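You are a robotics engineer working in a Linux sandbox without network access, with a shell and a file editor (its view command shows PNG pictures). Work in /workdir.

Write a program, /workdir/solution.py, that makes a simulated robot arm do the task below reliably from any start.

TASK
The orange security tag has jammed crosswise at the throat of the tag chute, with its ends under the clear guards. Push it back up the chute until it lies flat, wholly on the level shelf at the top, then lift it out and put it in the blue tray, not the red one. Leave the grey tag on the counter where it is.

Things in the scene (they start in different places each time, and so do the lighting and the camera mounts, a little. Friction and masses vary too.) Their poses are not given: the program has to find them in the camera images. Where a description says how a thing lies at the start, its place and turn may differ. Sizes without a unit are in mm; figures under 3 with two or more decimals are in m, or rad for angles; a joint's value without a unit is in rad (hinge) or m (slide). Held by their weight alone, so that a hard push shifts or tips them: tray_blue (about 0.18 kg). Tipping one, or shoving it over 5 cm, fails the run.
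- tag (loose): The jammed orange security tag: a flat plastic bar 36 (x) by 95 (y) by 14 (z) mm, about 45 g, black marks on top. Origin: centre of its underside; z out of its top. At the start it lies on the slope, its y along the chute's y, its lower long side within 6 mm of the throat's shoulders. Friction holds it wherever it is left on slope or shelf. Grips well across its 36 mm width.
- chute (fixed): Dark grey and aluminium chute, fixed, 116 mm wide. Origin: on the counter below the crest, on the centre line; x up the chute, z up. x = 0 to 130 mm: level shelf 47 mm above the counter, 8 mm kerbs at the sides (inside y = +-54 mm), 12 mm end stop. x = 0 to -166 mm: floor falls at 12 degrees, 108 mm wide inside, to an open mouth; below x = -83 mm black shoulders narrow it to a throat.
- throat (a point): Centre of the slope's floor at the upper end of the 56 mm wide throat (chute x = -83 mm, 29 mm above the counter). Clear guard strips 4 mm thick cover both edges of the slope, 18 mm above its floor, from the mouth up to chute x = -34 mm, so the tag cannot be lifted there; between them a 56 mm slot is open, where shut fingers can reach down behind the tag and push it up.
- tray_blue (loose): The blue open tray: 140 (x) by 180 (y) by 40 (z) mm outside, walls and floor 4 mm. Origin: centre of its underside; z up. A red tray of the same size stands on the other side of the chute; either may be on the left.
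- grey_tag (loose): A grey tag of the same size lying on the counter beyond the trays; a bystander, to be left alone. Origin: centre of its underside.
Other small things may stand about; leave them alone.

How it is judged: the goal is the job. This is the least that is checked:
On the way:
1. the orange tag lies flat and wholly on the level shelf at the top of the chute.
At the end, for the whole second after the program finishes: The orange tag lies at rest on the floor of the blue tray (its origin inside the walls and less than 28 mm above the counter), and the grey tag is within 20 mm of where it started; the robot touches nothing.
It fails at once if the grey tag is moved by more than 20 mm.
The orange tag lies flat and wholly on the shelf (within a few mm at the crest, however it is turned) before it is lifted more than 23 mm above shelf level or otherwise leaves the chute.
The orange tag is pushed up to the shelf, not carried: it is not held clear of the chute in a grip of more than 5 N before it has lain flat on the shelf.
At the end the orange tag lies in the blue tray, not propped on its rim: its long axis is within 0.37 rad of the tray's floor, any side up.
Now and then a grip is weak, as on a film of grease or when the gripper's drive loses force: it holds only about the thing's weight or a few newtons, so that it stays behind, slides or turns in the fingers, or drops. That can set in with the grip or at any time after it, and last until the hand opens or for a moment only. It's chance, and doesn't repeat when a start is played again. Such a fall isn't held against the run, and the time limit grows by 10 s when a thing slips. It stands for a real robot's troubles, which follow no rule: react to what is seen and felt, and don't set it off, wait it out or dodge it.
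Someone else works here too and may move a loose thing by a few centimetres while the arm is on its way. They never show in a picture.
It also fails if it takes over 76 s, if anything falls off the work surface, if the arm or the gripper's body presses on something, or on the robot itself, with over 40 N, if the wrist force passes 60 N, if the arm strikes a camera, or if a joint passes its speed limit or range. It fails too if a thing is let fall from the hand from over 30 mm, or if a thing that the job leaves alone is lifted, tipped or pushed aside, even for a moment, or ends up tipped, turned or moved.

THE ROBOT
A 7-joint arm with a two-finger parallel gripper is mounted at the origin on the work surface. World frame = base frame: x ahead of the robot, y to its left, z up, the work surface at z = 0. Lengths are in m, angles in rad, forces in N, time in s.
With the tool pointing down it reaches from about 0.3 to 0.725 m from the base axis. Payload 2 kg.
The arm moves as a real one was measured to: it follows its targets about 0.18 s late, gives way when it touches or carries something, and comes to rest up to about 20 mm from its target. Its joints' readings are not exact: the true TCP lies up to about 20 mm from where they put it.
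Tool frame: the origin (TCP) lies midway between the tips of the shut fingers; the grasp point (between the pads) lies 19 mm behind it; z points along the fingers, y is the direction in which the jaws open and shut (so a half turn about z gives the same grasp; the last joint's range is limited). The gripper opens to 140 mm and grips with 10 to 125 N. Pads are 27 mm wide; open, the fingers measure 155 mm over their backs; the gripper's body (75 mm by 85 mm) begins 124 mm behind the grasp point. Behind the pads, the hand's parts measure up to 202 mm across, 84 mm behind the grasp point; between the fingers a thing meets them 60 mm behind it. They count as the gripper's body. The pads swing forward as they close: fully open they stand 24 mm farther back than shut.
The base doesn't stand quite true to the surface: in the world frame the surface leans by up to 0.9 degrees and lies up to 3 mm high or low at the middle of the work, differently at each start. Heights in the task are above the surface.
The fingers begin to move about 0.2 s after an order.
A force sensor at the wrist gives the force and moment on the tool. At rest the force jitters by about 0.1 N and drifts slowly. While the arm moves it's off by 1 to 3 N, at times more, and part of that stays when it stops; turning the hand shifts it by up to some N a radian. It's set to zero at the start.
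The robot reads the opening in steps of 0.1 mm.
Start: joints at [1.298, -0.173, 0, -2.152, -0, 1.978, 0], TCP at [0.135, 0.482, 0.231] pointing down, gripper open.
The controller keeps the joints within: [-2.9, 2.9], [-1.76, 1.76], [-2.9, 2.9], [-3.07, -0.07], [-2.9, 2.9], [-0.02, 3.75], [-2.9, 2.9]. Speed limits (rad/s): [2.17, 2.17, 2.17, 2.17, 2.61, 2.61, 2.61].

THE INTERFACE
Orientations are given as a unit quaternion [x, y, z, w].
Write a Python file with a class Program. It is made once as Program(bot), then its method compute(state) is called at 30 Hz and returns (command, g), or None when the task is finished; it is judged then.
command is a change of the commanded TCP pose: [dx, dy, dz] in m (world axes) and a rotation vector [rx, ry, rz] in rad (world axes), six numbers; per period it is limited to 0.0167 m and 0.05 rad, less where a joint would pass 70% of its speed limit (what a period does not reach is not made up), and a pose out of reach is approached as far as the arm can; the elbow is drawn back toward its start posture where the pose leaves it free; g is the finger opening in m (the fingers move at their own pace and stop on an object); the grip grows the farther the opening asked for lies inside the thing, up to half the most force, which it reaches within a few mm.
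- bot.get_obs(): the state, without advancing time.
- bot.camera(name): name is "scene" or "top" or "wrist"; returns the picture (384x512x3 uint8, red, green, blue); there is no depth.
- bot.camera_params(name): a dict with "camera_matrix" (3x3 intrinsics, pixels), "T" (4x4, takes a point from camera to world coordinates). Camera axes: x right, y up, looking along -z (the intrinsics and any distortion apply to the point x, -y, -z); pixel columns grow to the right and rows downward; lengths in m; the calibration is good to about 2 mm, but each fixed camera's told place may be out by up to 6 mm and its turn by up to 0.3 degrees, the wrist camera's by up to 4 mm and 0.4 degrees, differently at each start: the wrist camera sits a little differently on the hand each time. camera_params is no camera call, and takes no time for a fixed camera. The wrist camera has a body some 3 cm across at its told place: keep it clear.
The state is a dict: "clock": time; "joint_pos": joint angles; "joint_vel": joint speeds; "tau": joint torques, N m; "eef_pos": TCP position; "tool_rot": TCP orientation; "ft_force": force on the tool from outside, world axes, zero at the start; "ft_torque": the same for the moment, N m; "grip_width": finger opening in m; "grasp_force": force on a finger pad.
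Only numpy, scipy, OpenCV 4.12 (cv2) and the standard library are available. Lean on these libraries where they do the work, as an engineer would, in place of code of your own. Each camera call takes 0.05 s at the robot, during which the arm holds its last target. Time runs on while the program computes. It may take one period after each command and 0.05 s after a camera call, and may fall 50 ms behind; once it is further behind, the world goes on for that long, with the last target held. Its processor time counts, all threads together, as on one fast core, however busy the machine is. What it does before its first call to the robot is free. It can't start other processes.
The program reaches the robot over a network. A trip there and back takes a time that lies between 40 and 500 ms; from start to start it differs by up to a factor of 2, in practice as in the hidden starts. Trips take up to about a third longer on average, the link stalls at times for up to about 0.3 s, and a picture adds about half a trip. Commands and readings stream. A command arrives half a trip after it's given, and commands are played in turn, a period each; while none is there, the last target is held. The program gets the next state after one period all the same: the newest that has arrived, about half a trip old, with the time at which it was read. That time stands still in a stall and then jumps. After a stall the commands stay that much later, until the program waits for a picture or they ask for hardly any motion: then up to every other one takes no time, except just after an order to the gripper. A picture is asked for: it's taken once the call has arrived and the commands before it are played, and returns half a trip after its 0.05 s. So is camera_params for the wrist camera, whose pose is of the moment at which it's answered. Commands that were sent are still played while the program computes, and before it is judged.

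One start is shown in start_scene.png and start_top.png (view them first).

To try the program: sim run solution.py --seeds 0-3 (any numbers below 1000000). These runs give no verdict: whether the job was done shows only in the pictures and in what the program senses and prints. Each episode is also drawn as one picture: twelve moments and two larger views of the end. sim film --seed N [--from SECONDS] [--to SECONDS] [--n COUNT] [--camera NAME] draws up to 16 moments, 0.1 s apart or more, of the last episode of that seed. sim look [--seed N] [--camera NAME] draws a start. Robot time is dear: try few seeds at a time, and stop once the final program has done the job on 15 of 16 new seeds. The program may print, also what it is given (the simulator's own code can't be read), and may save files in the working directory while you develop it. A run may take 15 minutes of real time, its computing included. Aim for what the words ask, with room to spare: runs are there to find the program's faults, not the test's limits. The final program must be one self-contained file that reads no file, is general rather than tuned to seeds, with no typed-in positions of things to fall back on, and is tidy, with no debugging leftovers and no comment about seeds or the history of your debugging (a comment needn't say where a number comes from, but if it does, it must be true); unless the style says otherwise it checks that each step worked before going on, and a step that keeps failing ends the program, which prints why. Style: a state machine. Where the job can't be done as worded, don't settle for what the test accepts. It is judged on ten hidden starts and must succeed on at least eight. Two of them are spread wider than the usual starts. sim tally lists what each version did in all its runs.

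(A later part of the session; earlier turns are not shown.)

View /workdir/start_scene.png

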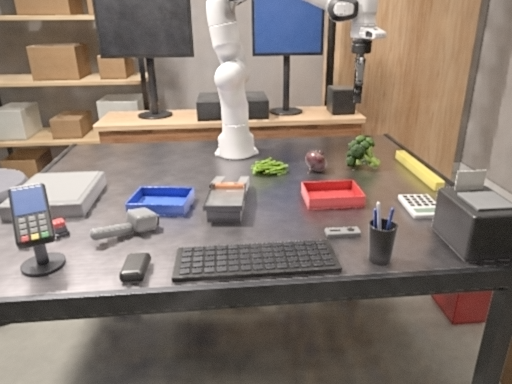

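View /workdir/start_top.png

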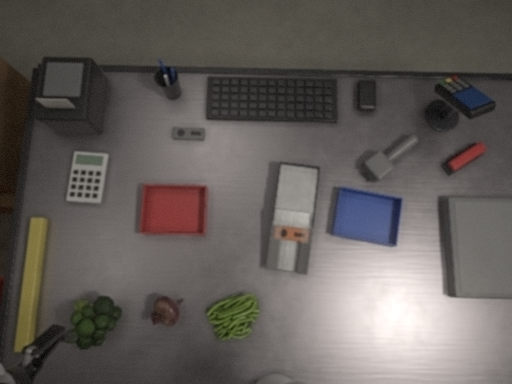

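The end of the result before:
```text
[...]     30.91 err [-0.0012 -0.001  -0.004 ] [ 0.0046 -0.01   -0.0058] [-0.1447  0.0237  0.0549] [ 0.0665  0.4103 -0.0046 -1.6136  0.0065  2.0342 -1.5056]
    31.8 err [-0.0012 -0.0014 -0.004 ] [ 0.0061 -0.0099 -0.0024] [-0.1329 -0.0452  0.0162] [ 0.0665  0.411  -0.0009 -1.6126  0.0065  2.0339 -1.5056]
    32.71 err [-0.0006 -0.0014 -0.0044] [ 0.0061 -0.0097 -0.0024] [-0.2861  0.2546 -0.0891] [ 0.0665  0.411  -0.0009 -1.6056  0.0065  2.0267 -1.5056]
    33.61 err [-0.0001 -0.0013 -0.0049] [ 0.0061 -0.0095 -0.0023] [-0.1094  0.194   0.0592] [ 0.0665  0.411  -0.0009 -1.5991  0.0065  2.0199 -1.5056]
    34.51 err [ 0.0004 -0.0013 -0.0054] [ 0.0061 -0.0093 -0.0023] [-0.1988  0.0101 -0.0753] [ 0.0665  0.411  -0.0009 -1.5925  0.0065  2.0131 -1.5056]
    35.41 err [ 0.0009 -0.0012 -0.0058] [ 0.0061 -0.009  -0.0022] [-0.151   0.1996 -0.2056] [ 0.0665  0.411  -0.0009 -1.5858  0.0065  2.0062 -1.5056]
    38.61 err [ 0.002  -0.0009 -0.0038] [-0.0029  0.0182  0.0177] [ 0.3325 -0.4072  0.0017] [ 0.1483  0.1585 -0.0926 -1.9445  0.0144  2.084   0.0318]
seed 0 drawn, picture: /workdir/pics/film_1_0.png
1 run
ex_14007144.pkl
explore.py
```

```bash
cd /workdir; cat > dev/mont.py <<'E'
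import cv2,numpy as np
def mont(I,name='/workdir/m.png',c=3):
    I=list(I)
    while len(I)%c: I.append(I[0]*0)
    cv2.imwrite(name,np.vstack([np.hstack(I[k:k+c]) for k in range(0,len(I),c)])[...,::-1])
E
python3 -c "
import pickle,glob,sys,numpy as np;sys.path.insert(0,'dev')
from mont import *
from scipy.spatial.transform import Rotation as Ro
np.set_printoptions(precision=4,suppress=True,linewidth=160)
log,pics=pickle.load(open(glob.glob('dev/ex_*.pkl')[0],'rb'))
W=[p for p in pics if p[0]=='wrist']
mont([p[1] for p in W[1:]])
for n,im,cp,st in W:
    E=np.eye(4);E[:3,:3]=Ro.from_quat(st['tool_rot']).as_matrix();E[:3,3]=st['eef_pos']
    X=np.linalg.inv(E)@cp['T'];print(st['clock'],X[:3,3],Ro.from_matrix(X[:3,:3]).as_rotvec(),st['eef_pos'],st['grip_width'])
print(X)
"
```

View /workdir/m.png

View /workdir/pics/film_1_0.png

```text
0.3667 [-0.0684 -0.007  -0.2247] [ 2.113  -2.1114 -0.2203] [0.1347 0.4813 0.229 ] 0.139932
4.7667 [-0.0684 -0.007  -0.2247] [ 2.113  -2.1114 -0.2203] [0.5383 0.0338 0.2265] 0.139932
7.0167 [-0.0684 -0.007  -0.2247] [ 2.113  -2.1114 -0.2203] [0.5383 0.0333 0.2262] 0.0
9.6583 [-0.0684 -0.007  -0.2247] [ 2.113  -2.1114 -0.2203] [0.5729 0.0335 0.1567] 0.0
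12.45 [-0.0684 -0.007  -0.2247] [ 2.113  -2.1114 -0.2203] [0.5421 0.0352 0.1153] 0.0
15.2583 [-0.0684 -0.007  -0.2247] [ 2.113  -2.1114 -0.2203] [0.5118 0.0354 0.0749] 0.0
18.05 [-0.0684 -0.007  -0.2247] [ 2.113  -2.1114 -0.2203] [0.6614 0.0348 0.086 ] 0.0
20.85 [-0.0684 -0.007  -0.2247] [ 2.113  -2.1114 -0.2203] [0.6664 0.0357 0.1422] 0.0
22.75 [-0.0684 -0.007  -0.2247] [ 2.113  -2.1114 -0.2203] [0.6664 0.0358 0.1422] 0.036018
24.6083 [-0.0684 -0.007  -0.2247] [ 2.113  -2.1114 -0.2203] [0.6663 0.0359 0.1422] 0.069966
38.85 [-0.0684 -0.007  -0.2247] [ 2.113  -2.1114 -0.2203] [0.5845 0.0346 0.1561] 0.069966
[[ 0.0007 -0.9786 -0.206  -0.0684]
 [-1.     -0.0008  0.0003 -0.007 ]
 [-0.0004  0.206  -0.9786 -0.2247]
 [ 0.      0.      0.      1.    ]]
```

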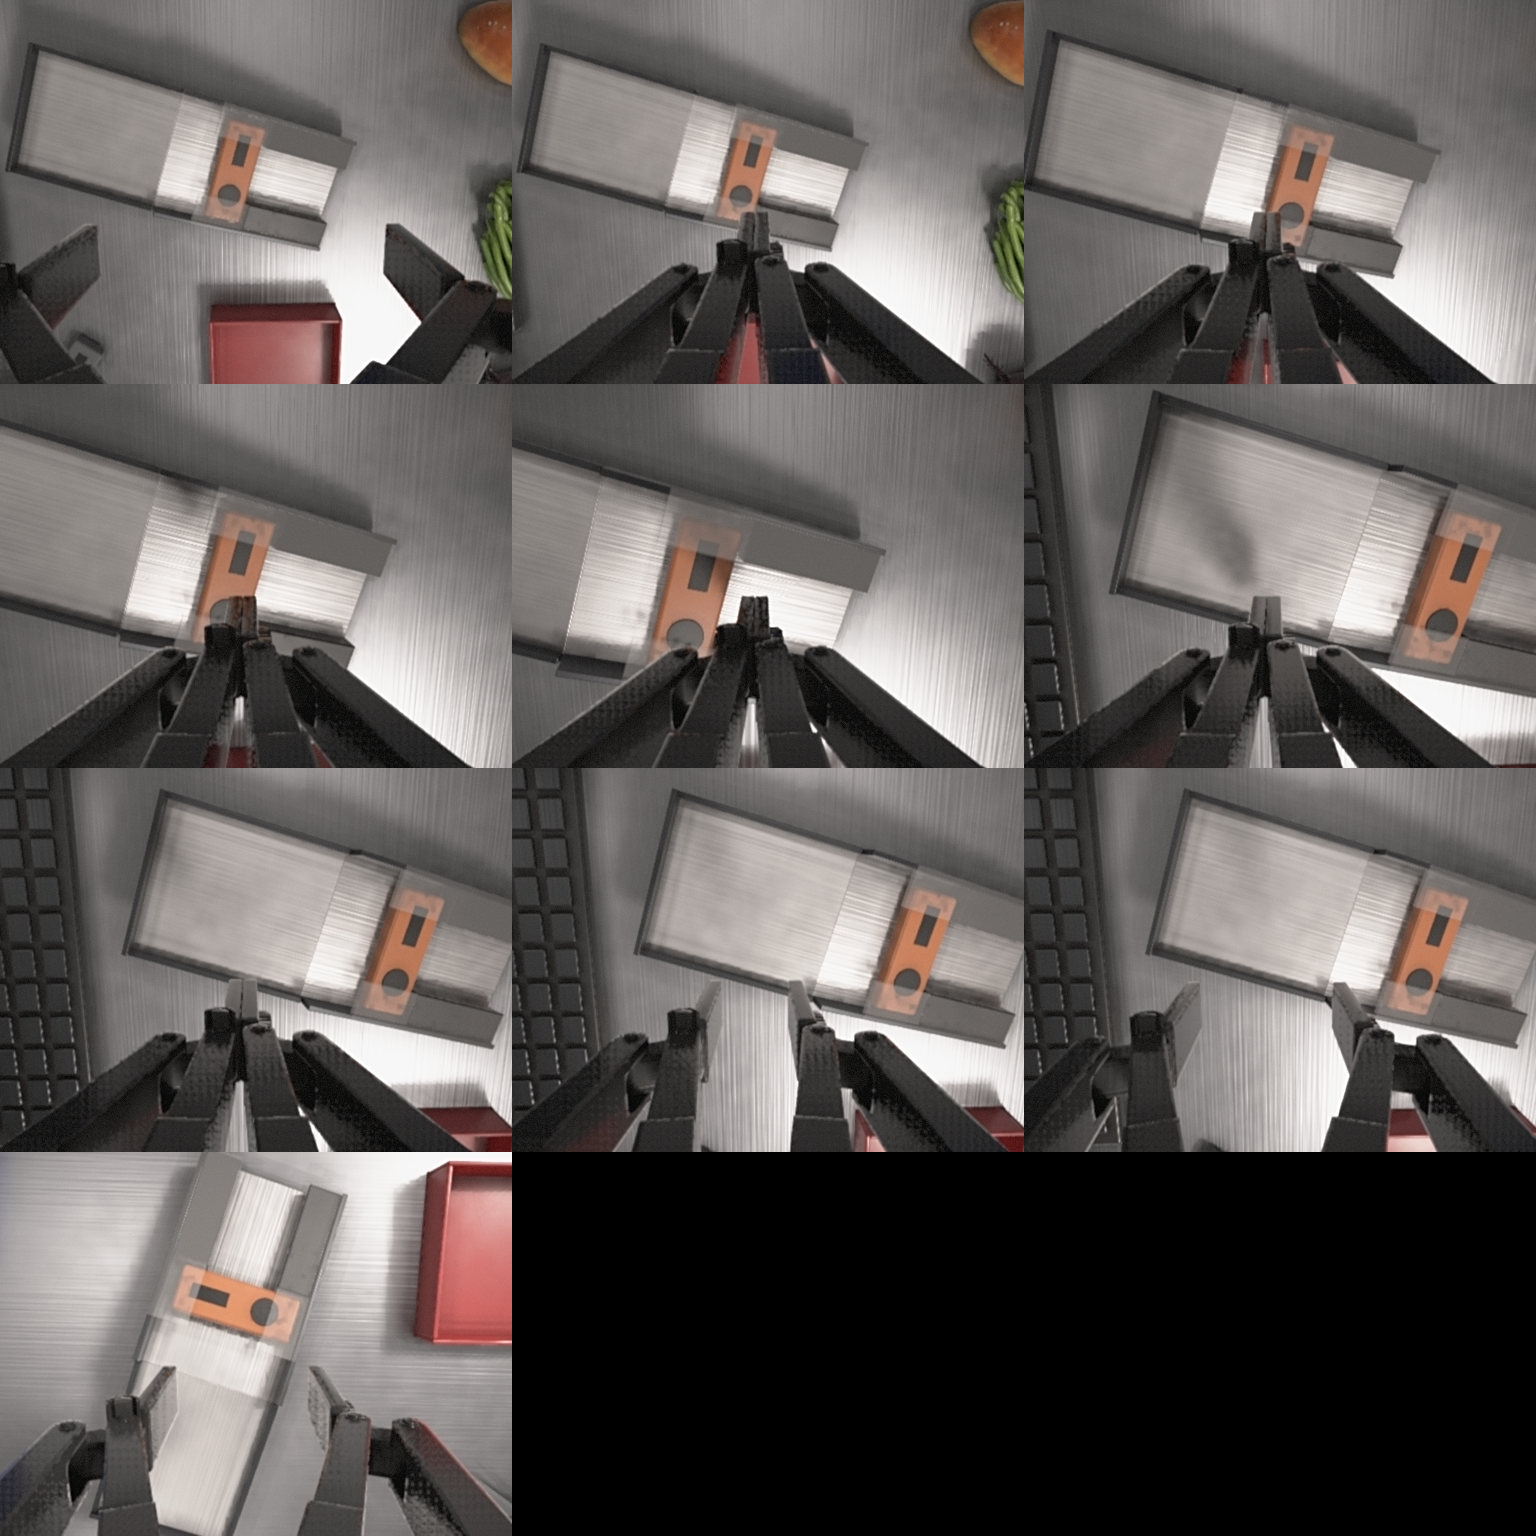

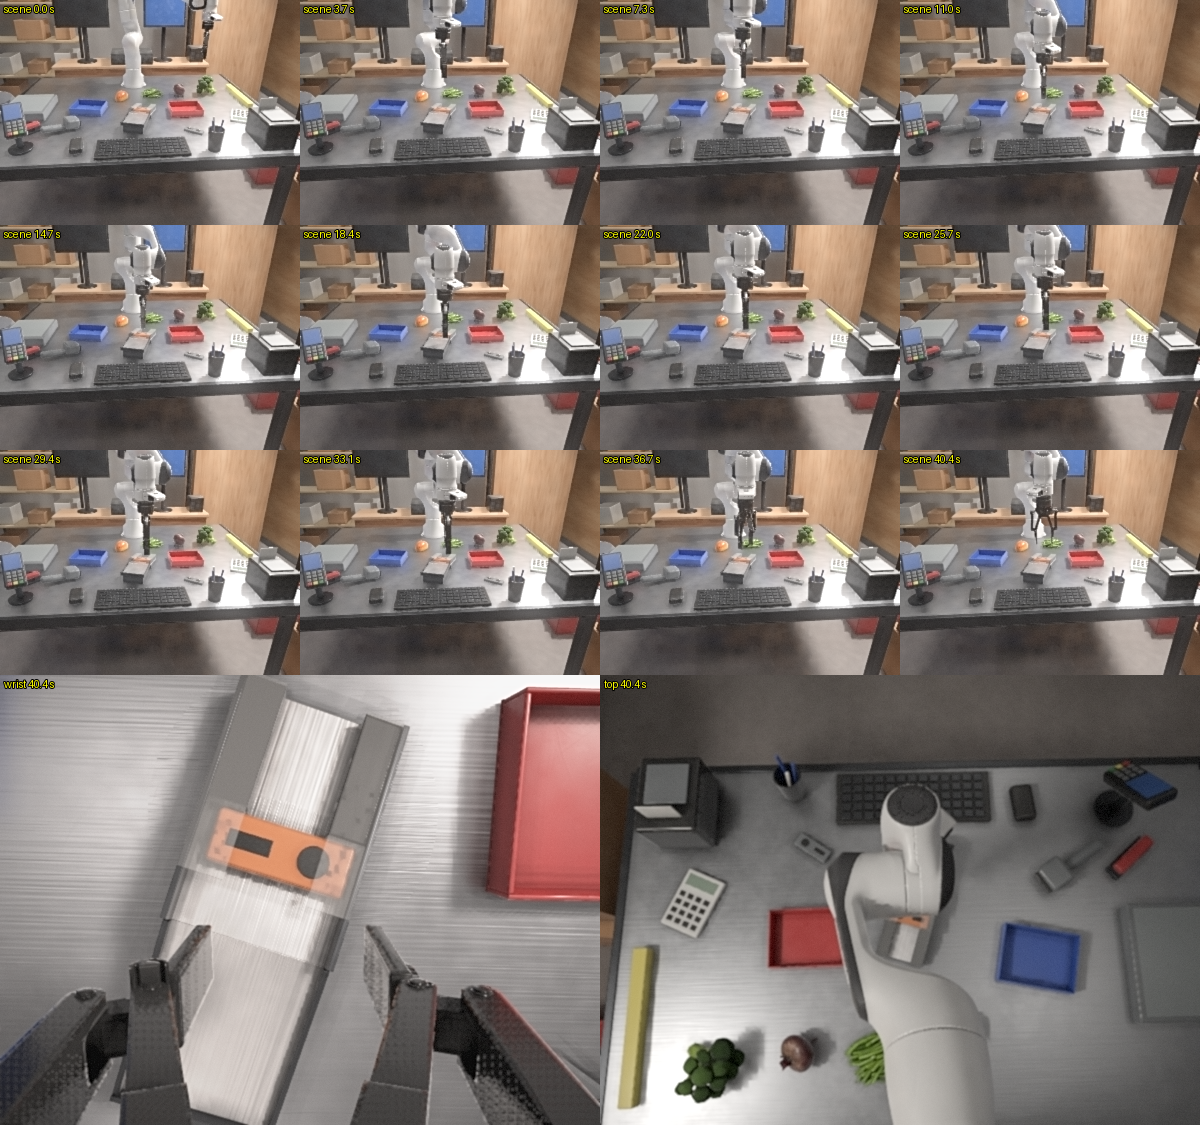

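```bash
cd /workdir; python3 -c "
import pickle,glob,sys,numpy as np,cv2;sys.path.insert(0,'dev')
from mont import *
log,pics=pickle.load(open(glob.glob('dev/ex_*.pkl')[0],'rb'))
W=[p for p in pics if p[0]=='wrist']
f=lambda im,s:cv2.resize(im,None,fx=s,fy=s,interpolation=cv2.INTER_CUBIC)
mont([f(W[3][1][20:300,:450],3.4),f(W[7][1][10:290,62:],3.4)],c=1)
K=W[2][2]['camera_matrix']
from scipy.spatial.transform import Rotation as Ro
n,im,cp,st=W[6]
E=np.eye(4);E[:3,:3]=Ro.from_quat(st['tool_rot']).as_matrix();E[:3,3]=st['eef_pos']
X=np.linalg.inv(cp['T'])@E
for p in [(0,0,0),(-.0135,-.0075,0),(-.0135,.0075,0),(-.0135,0,0),(-.0135,.07,-.024),(-.0135,-.07,-.024),(.0135,.07,-.024),(.0135,-.07,-.024),(-.0135,.035,-.004),(-.0135,-.035,-.004)]:
    q=(X@[*p,1])[:3]*[1,-1,-1];print(p,(K@q/q[2])[:2])
mont([f(W[6][1][190:290,190:300],7),f(W[7][1][190:290,190:300],7),f(W[1][1][200:300,20:130],7),f(W[1][1][200:300,360:470],7)],'/workdir/m2.png',c=2)
"
```

View /workdir/m.png

View /workdir/m2.png

```text
(0, 0, 0) [239.74937586 229.25641709]
(-0.0135, -0.0075, 0) [253.30378266 205.52017664]
(-0.0135, 0.0075, 0) [225.85385412 205.5422275 ]
(-0.0135, 0, 0) [239.57893523 205.53120198]
(-0.0135, 0.07, -0.024) [ 95.54933273 217.26142483]
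(-0.0135, -0.07, -0.024) [380.71769184 217.03029154]
(0.0135, 0.07, -0.024) [ 99.67982511 269.01702342]
(0.0135, -0.07, -0.024) [377.41118068 268.78300259]
(-0.0135, 0.035, -0.004) [174.20512957 207.3526946 ]
(-0.0135, -0.035, -0.004) [304.51099819 207.24787537]
```

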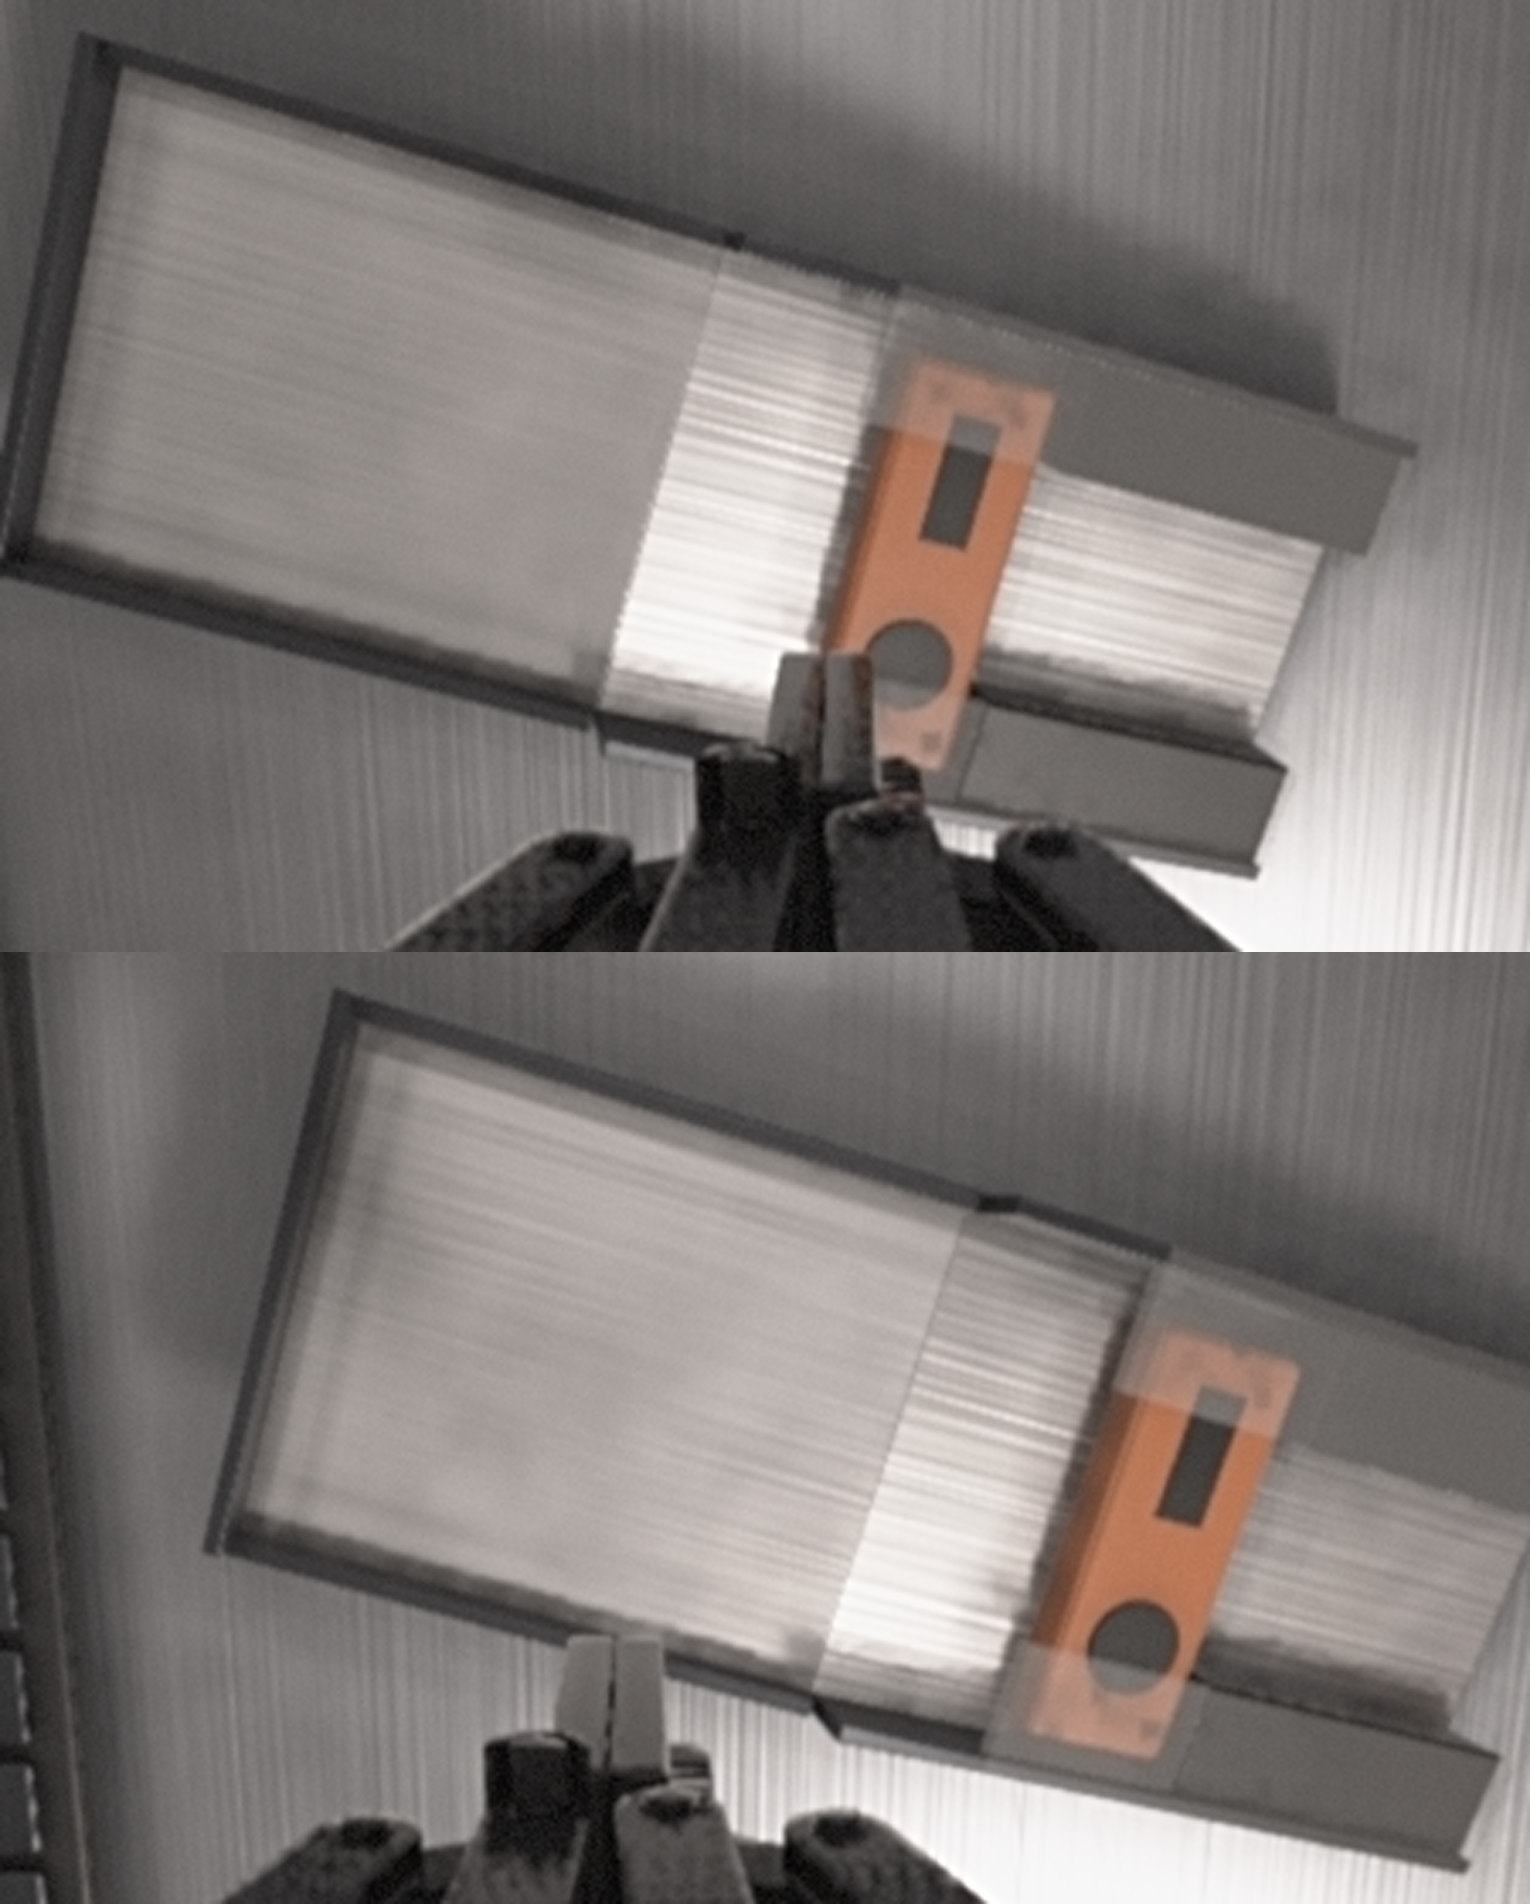

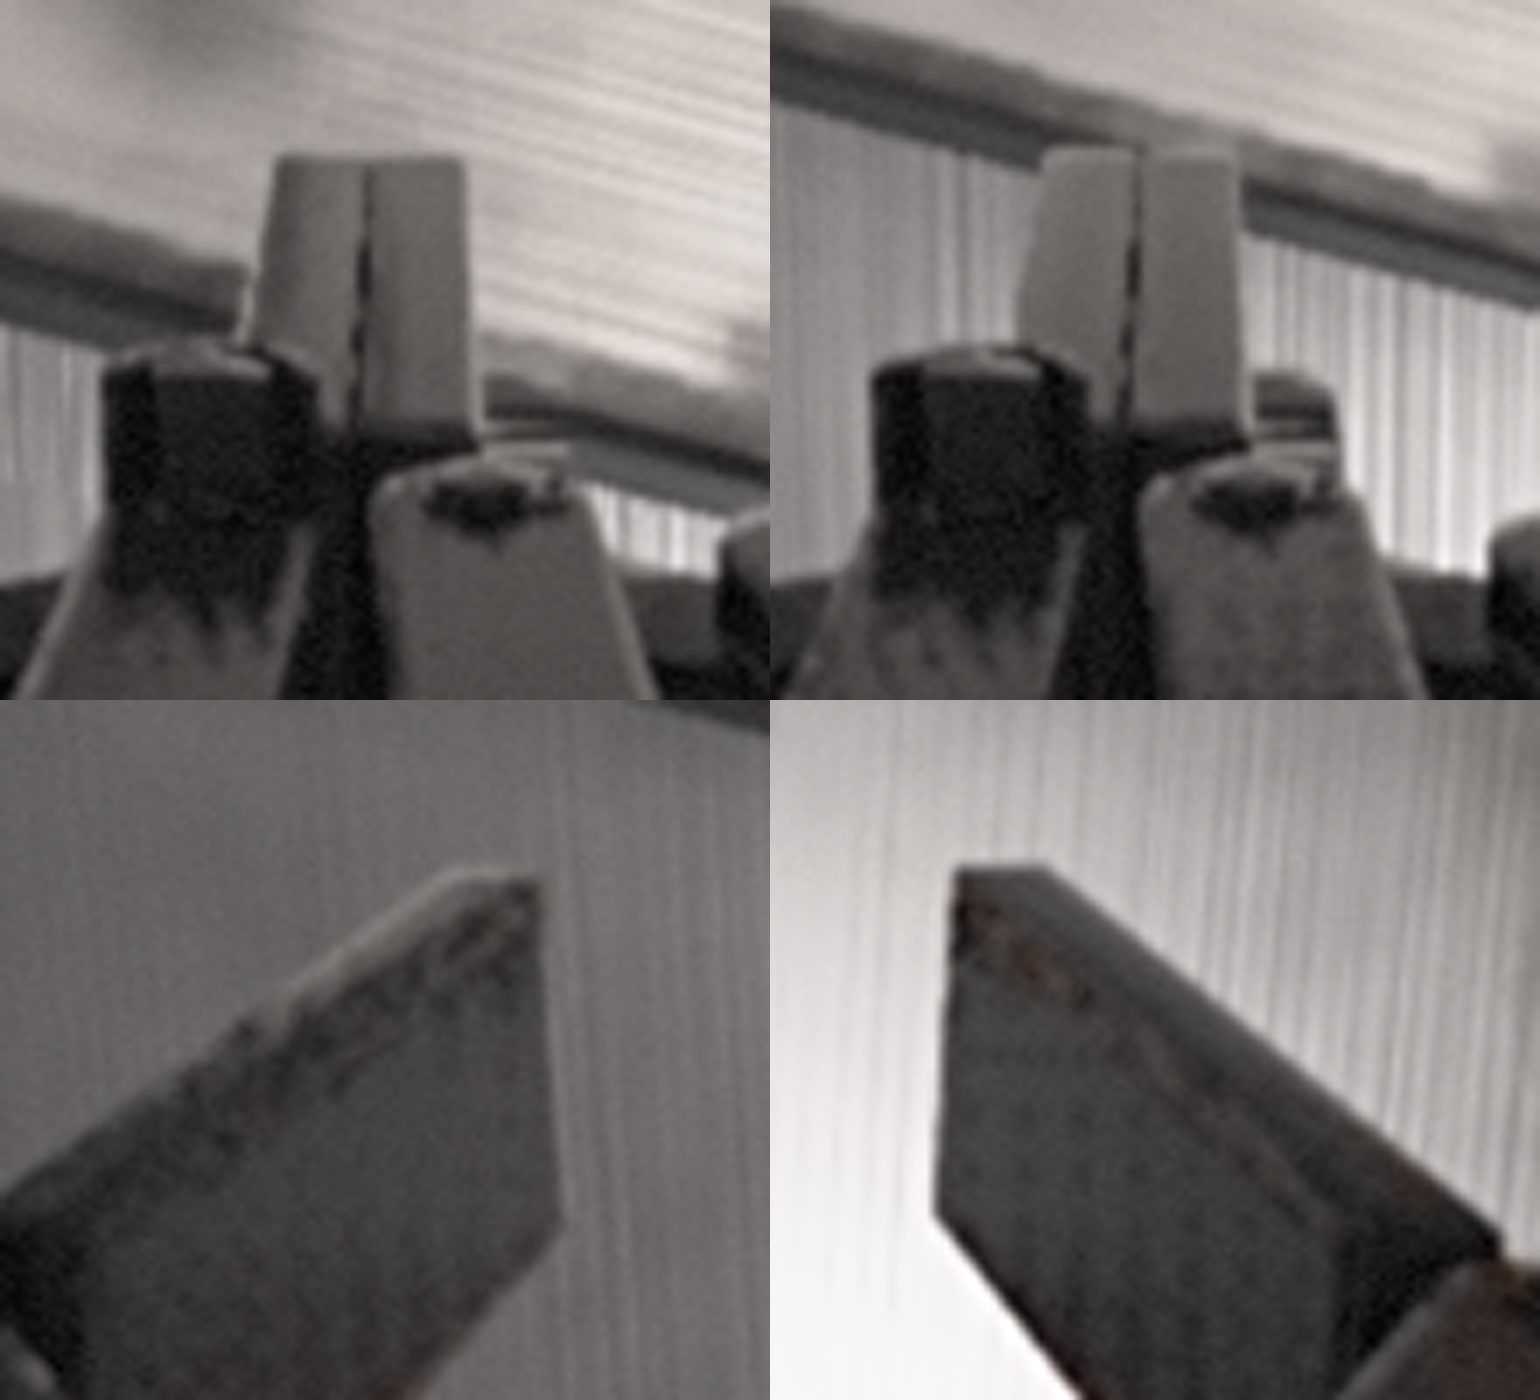

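```bash
cd /workdir; python3 -c "
import pickle,glob,sys,numpy as np,cv2
from scipy.spatial.transform import Rotation as Ro
np.set_printoptions(precision=1,suppress=True,linewidth=200)
log,pics=pickle.load(open(glob.glob('dev/ex_*.pkl')[0],'rb'))
for i in list(range(0,125,6))+list(range(180,260,4))+list(range(390,470,4)):
    st,p,q,g=log[i]
    print(i,round(st['clock'],3),p*1e3,(st['eef_pos']-p)*1e3,(Ro.from_quat(st['tool_rot'])*Ro.from_quat(q).inv()).as_rotvec()*1e3,st['ft_force'],round(st['grip_width'],3))
print([(round(l[0]['clock'],2),round(l[0]['grip_width'],3)) for l in log[120:180:3]])
c=np.diff([l[0]['clock'] for l in log]);print(np.unique(c.round(3),return_counts=True))
"
cat > dev/tops.py <<'E'
import pickle,time
class Program:
    def __init__(s,bot): s.bot=bot
    def compute(s,st):
        o=[]
        for n in ('top','scene','wrist'):
            o.append((n,s.bot.camera(n),s.bot.camera_params(n),s.bot.get_obs()))
        print([round(x[3]['clock'],3) for x in o])
        pickle.dump(o,open(f'/workdir/dev/top_{time.time_ns()}.pkl','wb'))
E
sim run dev/tops.py --seeds 1-10 | grep -v -e peaks -e drawn -e printed
```

```text
0 0.0 [134.7 481.3 229. ] [0. 0. 0.] [0. 0. 0.] [0. 0. 0.] 0.14
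6 0.725 [135.7 480.1 229. ] [-1.1  1.2  0. ] [ 0.  -0.  -0.7] [ 0.  -0.1 -0. ] 0.14
12 0.933 [142.5 472.7 229. ] [-7.8  8.6 -0. ] [-0.1  0.  -5.2] [-0.  -0.  -0.1] 0.14
18 1.133 [158.3 455.5 229. ] [-21.5  24.6  -0.7] [ -1.3   1.2 -19.6] [-0.4  0.6 -0. ] 0.14
24 1.333 [184.4 427.  229.1] [-34.9  43.8  -3.7] [ -7.    6.6 -33.1] [-1.7  1.  -0.4] 0.14
30 1.533 [220.3 387.7 229.2] [-44.5  60.1  -4.5] [ -9.5   8.8 -43.8] [-1.4  1.4 -0.6] 0.14
36 1.733 [264.1 339.7 229.3] [-51.4  72.2  -3.3] [ -7.4   7.3 -52.6] [ 0.5  1.5 -0.1] 0.14
42 1.933 [313.2 286.1 229.4] [-55.4  79.   -2.3] [ -3.1   5.1 -59. ] [0.8 0.7 0.5] 0.14
48 2.133 [364.  230.6 229.5] [-56.8  79.9  -2. ] [  2.7   3.2 -62.2] [-0.8  0.6  0.6] 0.14
54 2.325 [413.  176.9 229.7] [-59.2  77.2  -2.6] [  7.7   3.8 -63. ] [0.5 1.7 1.1] 0.14
60 2.533 [456.9 129.  229.8] [-61.9  63.9  -4.5] [ 16.7  10.4 -56. ] [-2.7 -0.5 -0. ] 0.14
66 2.733 [492.8  89.7 229.9] [-58.4  51.7  -1.2] [ 25.1   5.9 -47.4] [ 0.8  0.6 -1.6] 0.14
72 2.925 [518.9  61.2 229.9] [-49.5  37.4  -0.3] [ 15.5   1.1 -37.6] [ 1.2 -0.6 -0.2] 0.14
78 3.133 [534.7  44.  230. ] [-34.9  22.8  -1.1] [ 10.7   1.7 -27.3] [-0.1 -0.5 -0.1] 0.14
84 3.333 [541.4  36.6 230. ] [-20.2  10.   -2.6] [  5.6   1.  -20. ] [ 0.4 -0.6 -0.5] 0.14
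90 3.533 [542.5  35.4 230. ] [-9.  -0.1 -3.9] [  0.7  -0.1 -15.6] [ 0.4 -0.  -0.8] 0.14
96 3.733 [542.5  35.4 230. ] [-4.7 -1.9 -4.2] [ -2.7  -1.1 -13.4] [-0.1  0.1 -0.4] 0.14
102 3.933 [542.5  35.4 230. ] [-4.2 -1.1 -3.8] [ -3.6  -1.9 -12.5] [-0.5  0.2 -0.4] 0.14
108 4.133 [542.5  35.4 230. ] [-4.1 -1.2 -3.4] [ -3.7  -2.7 -12.5] [-0.3 -0.2 -0. ] 0.14
114 4.333 [542.5  35.4 230. ] [-4.1 -1.5 -3.3] [ -3.9  -2.8 -12.7] [-0.3  0.2 -0.2] 0.14
120 4.533 [542.5  35.4 230. ] [-4.1 -1.5 -3.4] [ -4.3  -2.6 -12.7] [-0.3  0.2 -0.3] 0.14
180 6.775 [542.5  35.4 230. ] [-4.2 -2.1 -3.8] [ -6.5  -2.  -13.1] [-0.3  0.  -0.1] 0.0
184 7.15 [543.   35.4 229.2] [-4.7 -2.2 -3. ] [ -6.7  -1.9 -13.3] [-0.4  0.2 -0.2] 0.0
188 7.283 [545.6  35.4 224.7] [-7.3 -2.2  1.5] [ -6.7  -1.8 -13.2] [-0.3  0.2 -0.1] 0.0
192 7.417 [550.9  35.4 215.3] [-12.8  -2.1  10.1] [ -6.6  -0.4 -13.2] [-0.7  0.1  0.2] 0.0
196 7.55 [558.4  35.4 202.2] [-20.6  -2.1  19.8] [ -6.6   5.8 -13. ] [0.1 0.4 0.3] 0.0
200 7.683 [566.6  35.4 187.8] [-26.9  -2.3  26.6] [ -6.6  12.4 -12.8] [-1.3  0.1  0.7] 0.0
204 7.817 [574.1  35.4 174.7] [-27.9  -2.3  27.2] [ -6.7  12.8 -12.6] [-0.1  0.5  0. ] 0.0
208 7.95 [579.5  35.4 165.3] [-25.4  -2.5  21.2] [ -7.7  14.2 -12.5] [-0.7  0.3  0.4] 0.0
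212 8.083 [582.   35.4 160.8] [-20.6  -2.7  11.2] [ -9.2  16.9 -12.4] [-0.   0.7 -0.2] 0.0
216 8.208 [582.5  35.4 160. ] [-15.8  -3.    1.9] [-10.6  19.7 -12.4] [-0.9  0.5  0. ] 0.0
220 8.35 [582.5  35.4 160. ] [-12.4  -3.2  -3.9] [-11.7  22.1 -12.5] [-0.4 -0.5 -0. ] 0.0
224 8.483 [582.5  35.4 160. ] [-10.9  -3.1  -4.5] [-11.6  22.  -12.6] [-0.2 -0.1  0. ] 0.0
228 8.617 [582.5  35.4 160. ] [-9.9 -2.9 -3.5] [-10.8  19.9 -12.5] [-0.3 -0.3 -0.1] 0.0
232 8.75 [582.5  35.4 160. ] [-9.5 -2.7 -3.2] [-10.1  19.1 -12.4] [-0.2  0.1 -0.1] 0.0
236 8.883 [582.5  35.4 160. ] [-9.5 -2.6 -3.2] [ -9.5  19.2 -12.3] [-0.3  0.1 -0.2] 0.0
240 9.017 [582.5  35.4 160. ] [-9.5 -2.5 -3.2] [ -8.9  19.3 -12.2] [-0.4  0.   0. ] 0.0
244 9.15 [582.5  35.4 160. ] [-9.5 -2.3 -3.2] [ -8.4  19.3 -12.2] [-0.4 -0.  -0.1] 0.0
248 9.275 [582.5  35.4 160. ] [-9.5 -2.2 -3.3] [ -7.9  19.4 -12.1] [-0.4  0.1  0.2] 0.0
252 9.417 [582.5  35.4 160. ] [-9.5 -2.1 -3.3] [ -7.4  19.5 -12.1] [-0.3 -0.  -0.1] 0.0
256 9.95 [582.   35.4 159.5] [-9.1 -2.  -2.9] [ -6.5  19.6 -12.1] [-0.3 -0.1  0.1] 0.0
390 14.808 [512.5  35.4  80. ] [-0.7 -0.  -5.1] [ 0.4 29.3 -4.2] [-0.3  0.2  0. ] 0.0
394 14.95 [512.5  35.4  80. ] [-0.7  0.  -5.1] [ 0.5 29.3 -4.2] [-0.5  0.1 -0.1] 0.0
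398 15.483 [512.7  35.4  80. ] [-0.9  0.  -5.1] [ 0.6 29.3 -4.3] [-0.5  0.2  0. ] 0.0
402 15.617 [517.8  35.4  80.4] [-6.   0.  -5.5] [ 0.6 29.3 -4.3] [-0.4  0.   0.1] 0.0
406 15.75 [532.7  35.4  81.3] [-20.8   0.   -6.5] [ 0.6 29.  -4.3] [-0.2  0.  -0.1] 0.0
410 15.883 [557.3  35.4  83. ] [-43.9  -0.2  -7.4] [ 0.8 26.  -4.9] [-0.7  0.3 -0.8] 0.0
414 16.017 [587.5  35.4  85. ] [-63.7  -0.2  -4.6] [ 1.6 12.  -6.2] [-2.1 -0.5 -0.2] 0.0
418 16.15 [617.7  35.4  87. ] [-69.4  -0.1  -0.4] [  2.1 -11.   -8.3] [-0.2  0.2 -0.7] 0.0
422 16.283 [642.3  35.4  88.7] [-64.9  -0.2   1.7] [  1.  -19.4 -11. ] [-0.4 -0.7 -0.1] 0.0
426 16.4 [657.2  35.4  89.6] [-53.7  -0.6   1.8] [ -0.8 -19.3 -13.4] [-1.3 -0.8  0.7] 0.0
430 16.55 [662.3  35.4  90. ] [-29.7  -1.2   0. ] [ -3.  -16.6 -14.9] [0.3 0.4 0. ] 0.0
434 16.683 [662.5  35.4  90. ] [-14.   -1.5  -3.4] [ -4.4 -14.  -15.4] [-0.4  0.2 -0.2] 0.0
438 16.817 [662.5  35.4  90. ] [-5.8 -1.5 -5.3] [ -4.9 -11.5 -15.5] [ 0.5  0.2 -0.1] 0.0
442 16.95 [662.5  35.4  90. ] [-2.2 -1.2 -5.3] [ -4.8 -11.1 -15.4] [ 0.1 -0.4 -0.2] 0.0
446 17.083 [662.5  35.4  90. ] [-1.3 -1.  -4.5] [ -4.5 -11.1 -15.2] [-0.1 -0.1  0.5] 0.0
450 17.217 [662.5  35.4  90. ] [-1.1 -0.8 -4.1] [ -4.2 -11.3 -15.1] [-0.2  0.   0. ] 0.0
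454 17.35 [662.5  35.4  90. ] [-1.1 -0.8 -4. ] [ -4.  -11.2 -15.1] [-0.3 -0.1 -0.1] 0.0
458 17.483 [662.5  35.4  90. ] [-1.1 -0.7 -4. ] [ -3.8 -11.2 -15.1] [-0.3 -0.1 -0.2] 0.0
462 17.617 [662.5  35.4  90. ] [-1.1 -0.7 -4. ] [ -3.6 -11.1 -15.1] [-0.3 -0.1 -0.2] 0.0
466 17.75 [662.5  35.4  90. ] [-1.1 -0.6 -4. ] [ -3.4 -11.1 -15.1] [-0.4 -0.1 -0.2] 0.0
[(4.53, 0.14), (4.88, 0.14), (4.97, 0.14), (5.08, 0.136), (5.17, 0.111), (5.27, 0.088), (5.38, 0.061), (5.47, 0.036), (5.58, 0.011), (5.67, 0.0), (5.78, 0.0), (5.88, 0.0), (5.97, 0.0), (6.08, 0.0), (6.17, 0.0), (6.28, 0.0), (6.38, 0.0), (6.47, 0.0), (6.58, 0.0), (6.67, 0.0)]
(array([0. , 0. , 0. , 0. , 0. , 0. , 0.1, 0.1, 0.2, 0.2, 0.3, 0.3, 0.3, 0.4, 0.4, 0.4, 0.4, 0.6, 0.6]), array([ 24,   4,   1, 124, 754, 128,   1,   1,   1,   1,   1,   2,   1,   1,   1,   2,   1,   1,   1]))
seed 1: ran (1.93 s)
    [0.133, 0.325, 0.592]
seed 2: ran (1.78 s)
    [0.108, 0.25, 0.458]
seed 3: ran (1.76 s)
    [0.108, 0.233, 0.433]
seed 4: ran (1.73 s)
    [0.1, 0.225, 0.408]
seed 5: ran (1.75 s)
    [0.1, 0.233, 0.425]
seed 6: ran (1.83 s)
    [0.117, 0.275, 0.5]
seed 7: ran (1.86 s)
    [0.125, 0.283, 0.525]
seed 8: ran (1.73 s)
    [0.108, 0.233, 0.408]
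seed 9: ran (1.78 s)
    [0.108, 0.258, 0.458]
seed 10: ran (1.75 s)
    [0.108, 0.233, 0.425]
10 run
```

```bash
cd /workdir; python3 -c "
import pickle,glob,sys,numpy as np,cv2;sys.path.insert(0,'dev')
from mont import *
O=[]
for f in sorted(glob.glob('dev/top_*.pkl')):
    o=pickle.load(open(f,'rb'));im=o[0][1]
    h=cv2.cvtColor(im,cv2.COLOR_RGB2HSV); m=cv2.inRange(h,(4,60,60),(22,255,255))
    N,L,S,C=cv2.connectedComponentsWithStats(m)
    for i in range(1,N):
        if S[i,4]>80 and 100<C[i,0]<450 and C[i,1]>120:
            print(S[i],np.percentile(h[L==i],[10,50,90],axis=0).T.astype(int).tolist())
            if C[i,1]<260 and S[i,4]>200: c=C[i].astype(int)
    for nm,m in (('blue',cv2.inRange(h,(100,90,40),(130,255,255))),('red',cv2.inRange(h,(170,90,40),(180,255,255))|cv2.inRange(h,(0,90,40),(5,255,255)))):
        N,L,S,C=cv2.connectedComponentsWithStats(m);i=1+S[1:,4].argmax();hh=h[L==i].astype(int);hh[hh[:,0]>160,0]-=180;print(nm,S[i],np.percentile(hh,[2,50,98],axis=0).T.astype(int).tolist())
    O.append(cv2.resize(im[c[1]-85:c[1]+55,c[0]-45:c[0]+45],None,fx=4,fy=4,interpolation=cv2.INTER_CUBIC));print()
mont(O,c=5)
"
```

View /workdir/m.png

```text
[291 219  26  20 327] [[8, 9, 9], [63, 100, 126], [114, 172, 193]]
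[ 291  294   32   45 1050] [[10, 11, 13], [88, 155, 180], [122, 184, 215]]
[154 301  20  26 337] [[5, 8, 10], [67, 77, 95], [87, 123, 148]]
blue [ 110  168   68   51 2864] [[111, 112, 113], [95, 131, 174], [88, 126, 147]]
red [ 362  213   68   58 3245] [[0, 1, 1], [95, 149, 190], [110, 182, 200]]

[303 203  33  17 419] [[9, 10, 10], [65, 95, 133], [91, 135, 148]]
[ 307  280   31   47 1086] [[10, 11, 13], [87, 161, 184], [104, 141, 161]]
[171 316  20  26 322] [[5, 8, 10], [67, 84, 97], [67, 86, 111]]
blue [ 351  167   67   49 3055] [[113, 113, 115], [94, 146, 185], [62, 104, 121]]
red [ 154  225   73   63 3257] [[0, 1, 1], [97, 139, 183], [59, 136, 149]]

[268 207  32  16 414] [[9, 9, 10], [64, 91, 123], [95, 144, 159]]
[ 303  282   32   46 1111] [[10, 11, 13], [86, 160, 185], [101, 144, 167]]
[167 298  18  27 319] [[5, 9, 10], [67, 82, 96], [67, 89, 119]]
blue [ 352  176   65   49 2992] [[112, 113, 114], [95, 126, 188], [51, 114, 126]]
red [ 155  189   66   51 3088] [[0, 1, 1], [99, 138, 188], [71, 153, 166]]

[224 208  25  19 327] [[10, 10, 11], [65, 103, 130], [101, 149, 174]]
[ 302  286   31   46 1070] [[10, 12, 14], [87, 154, 175], [127, 175, 204]]
[165 312  22  26 352] [[5, 9, 11], [66, 78, 91], [85, 120, 142]]
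blue [ 120  194   65   51 3046] [[111, 112, 113], [97, 139, 184], [90, 138, 165]]
red [ 345  212   71   53 3304] [[0, 1, 2], [98, 148, 193], [101, 143, 163]]

[292 184  33  15 414] [[8, 9, 9], [66, 93, 133], [99, 148, 163]]
[ 308  280   31   46 1088] [[10, 11, 13], [84, 158, 182], [112, 147, 168]]
[171 316  21  24 301] [[5, 8, 10], [65, 76, 85], [70, 87, 122]]
blue [ 365  166   68   48 3144] [[112, 112, 114], [95, 148, 176], [83, 119, 134]]
red [ 140  227   67   54 3276] [[-1, 1, 1], [100, 141, 197], [66, 161, 171]]

[249 202  33  19 429] [[8, 10, 10], [65, 97, 131], [93, 141, 157]]
[ 291  294   34   47 1180] [[10, 12, 13], [85, 160, 191], [94, 129, 158]]
blue [ 107  218   75   60 3314] [[113, 113, 114], [97, 139, 209], [67, 126, 140]]
red [ 353  217   74   66 3551] [[0, 0, 1], [97, 153, 200], [76, 131, 153]]

[268 227  22  15 262] [[10, 10, 10], [66, 90, 109], [113, 159, 177]]
[154 310  19  26 326] [[5, 8, 10], [65, 78, 93], [83, 121, 147]]
blue [ 320  235   66   54 2906] [[113, 114, 116], [91, 106, 121], [90, 121, 143]]
red [ 153  182   71   60 3078] [[0, 1, 1], [96, 142, 155], [103, 144, 166]]

[241 232  33  20 444] [[10, 10, 11], [67, 92, 132], [95, 136, 149]]
[ 306  283   29   45 1013] [[10, 11, 13], [84, 160, 181], [91, 141, 165]]
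[171 320  17  23 160] [[6, 8, 10], [71, 84, 99], [62, 70, 82]]
blue [ 344  210   67   49 3091] [[112, 113, 114], [95, 129, 200], [46, 113, 124]]
red [ 147  229   67   52 3370] [[0, 1, 1], [97, 160, 184], [73, 119, 135]]

[271 214  33  20 461] [[9, 10, 10], [66, 99, 140], [103, 152, 169]]
[ 302  286   31   47 1115] [[10, 11, 14], [84, 161, 185], [107, 142, 162]]
[165 311  20  28 365] [[5, 9, 11], [69, 84, 94], [64, 83, 116]]
blue [ 371  241   66   56 3175] [[112, 113, 114], [97, 114, 154], [73, 118, 130]]
red [ 148  220   69   52 3149] [[1, 1, 2], [98, 136, 183], [70, 152, 165]]

[286 187  31  17 374] [[8, 8, 9], [64, 89, 122], [119, 170, 189]]
[290 282  31  44 988] [[9, 10, 13], [82, 145, 163], [126, 157, 180]]
blue [ 153  227   66   52 2926] [[113, 113, 114], [94, 112, 121], [83, 113, 123]]
red [ 337  184   70   57 3032] [[0, 1, 1], [96, 136, 177], [104, 147, 164]]
```

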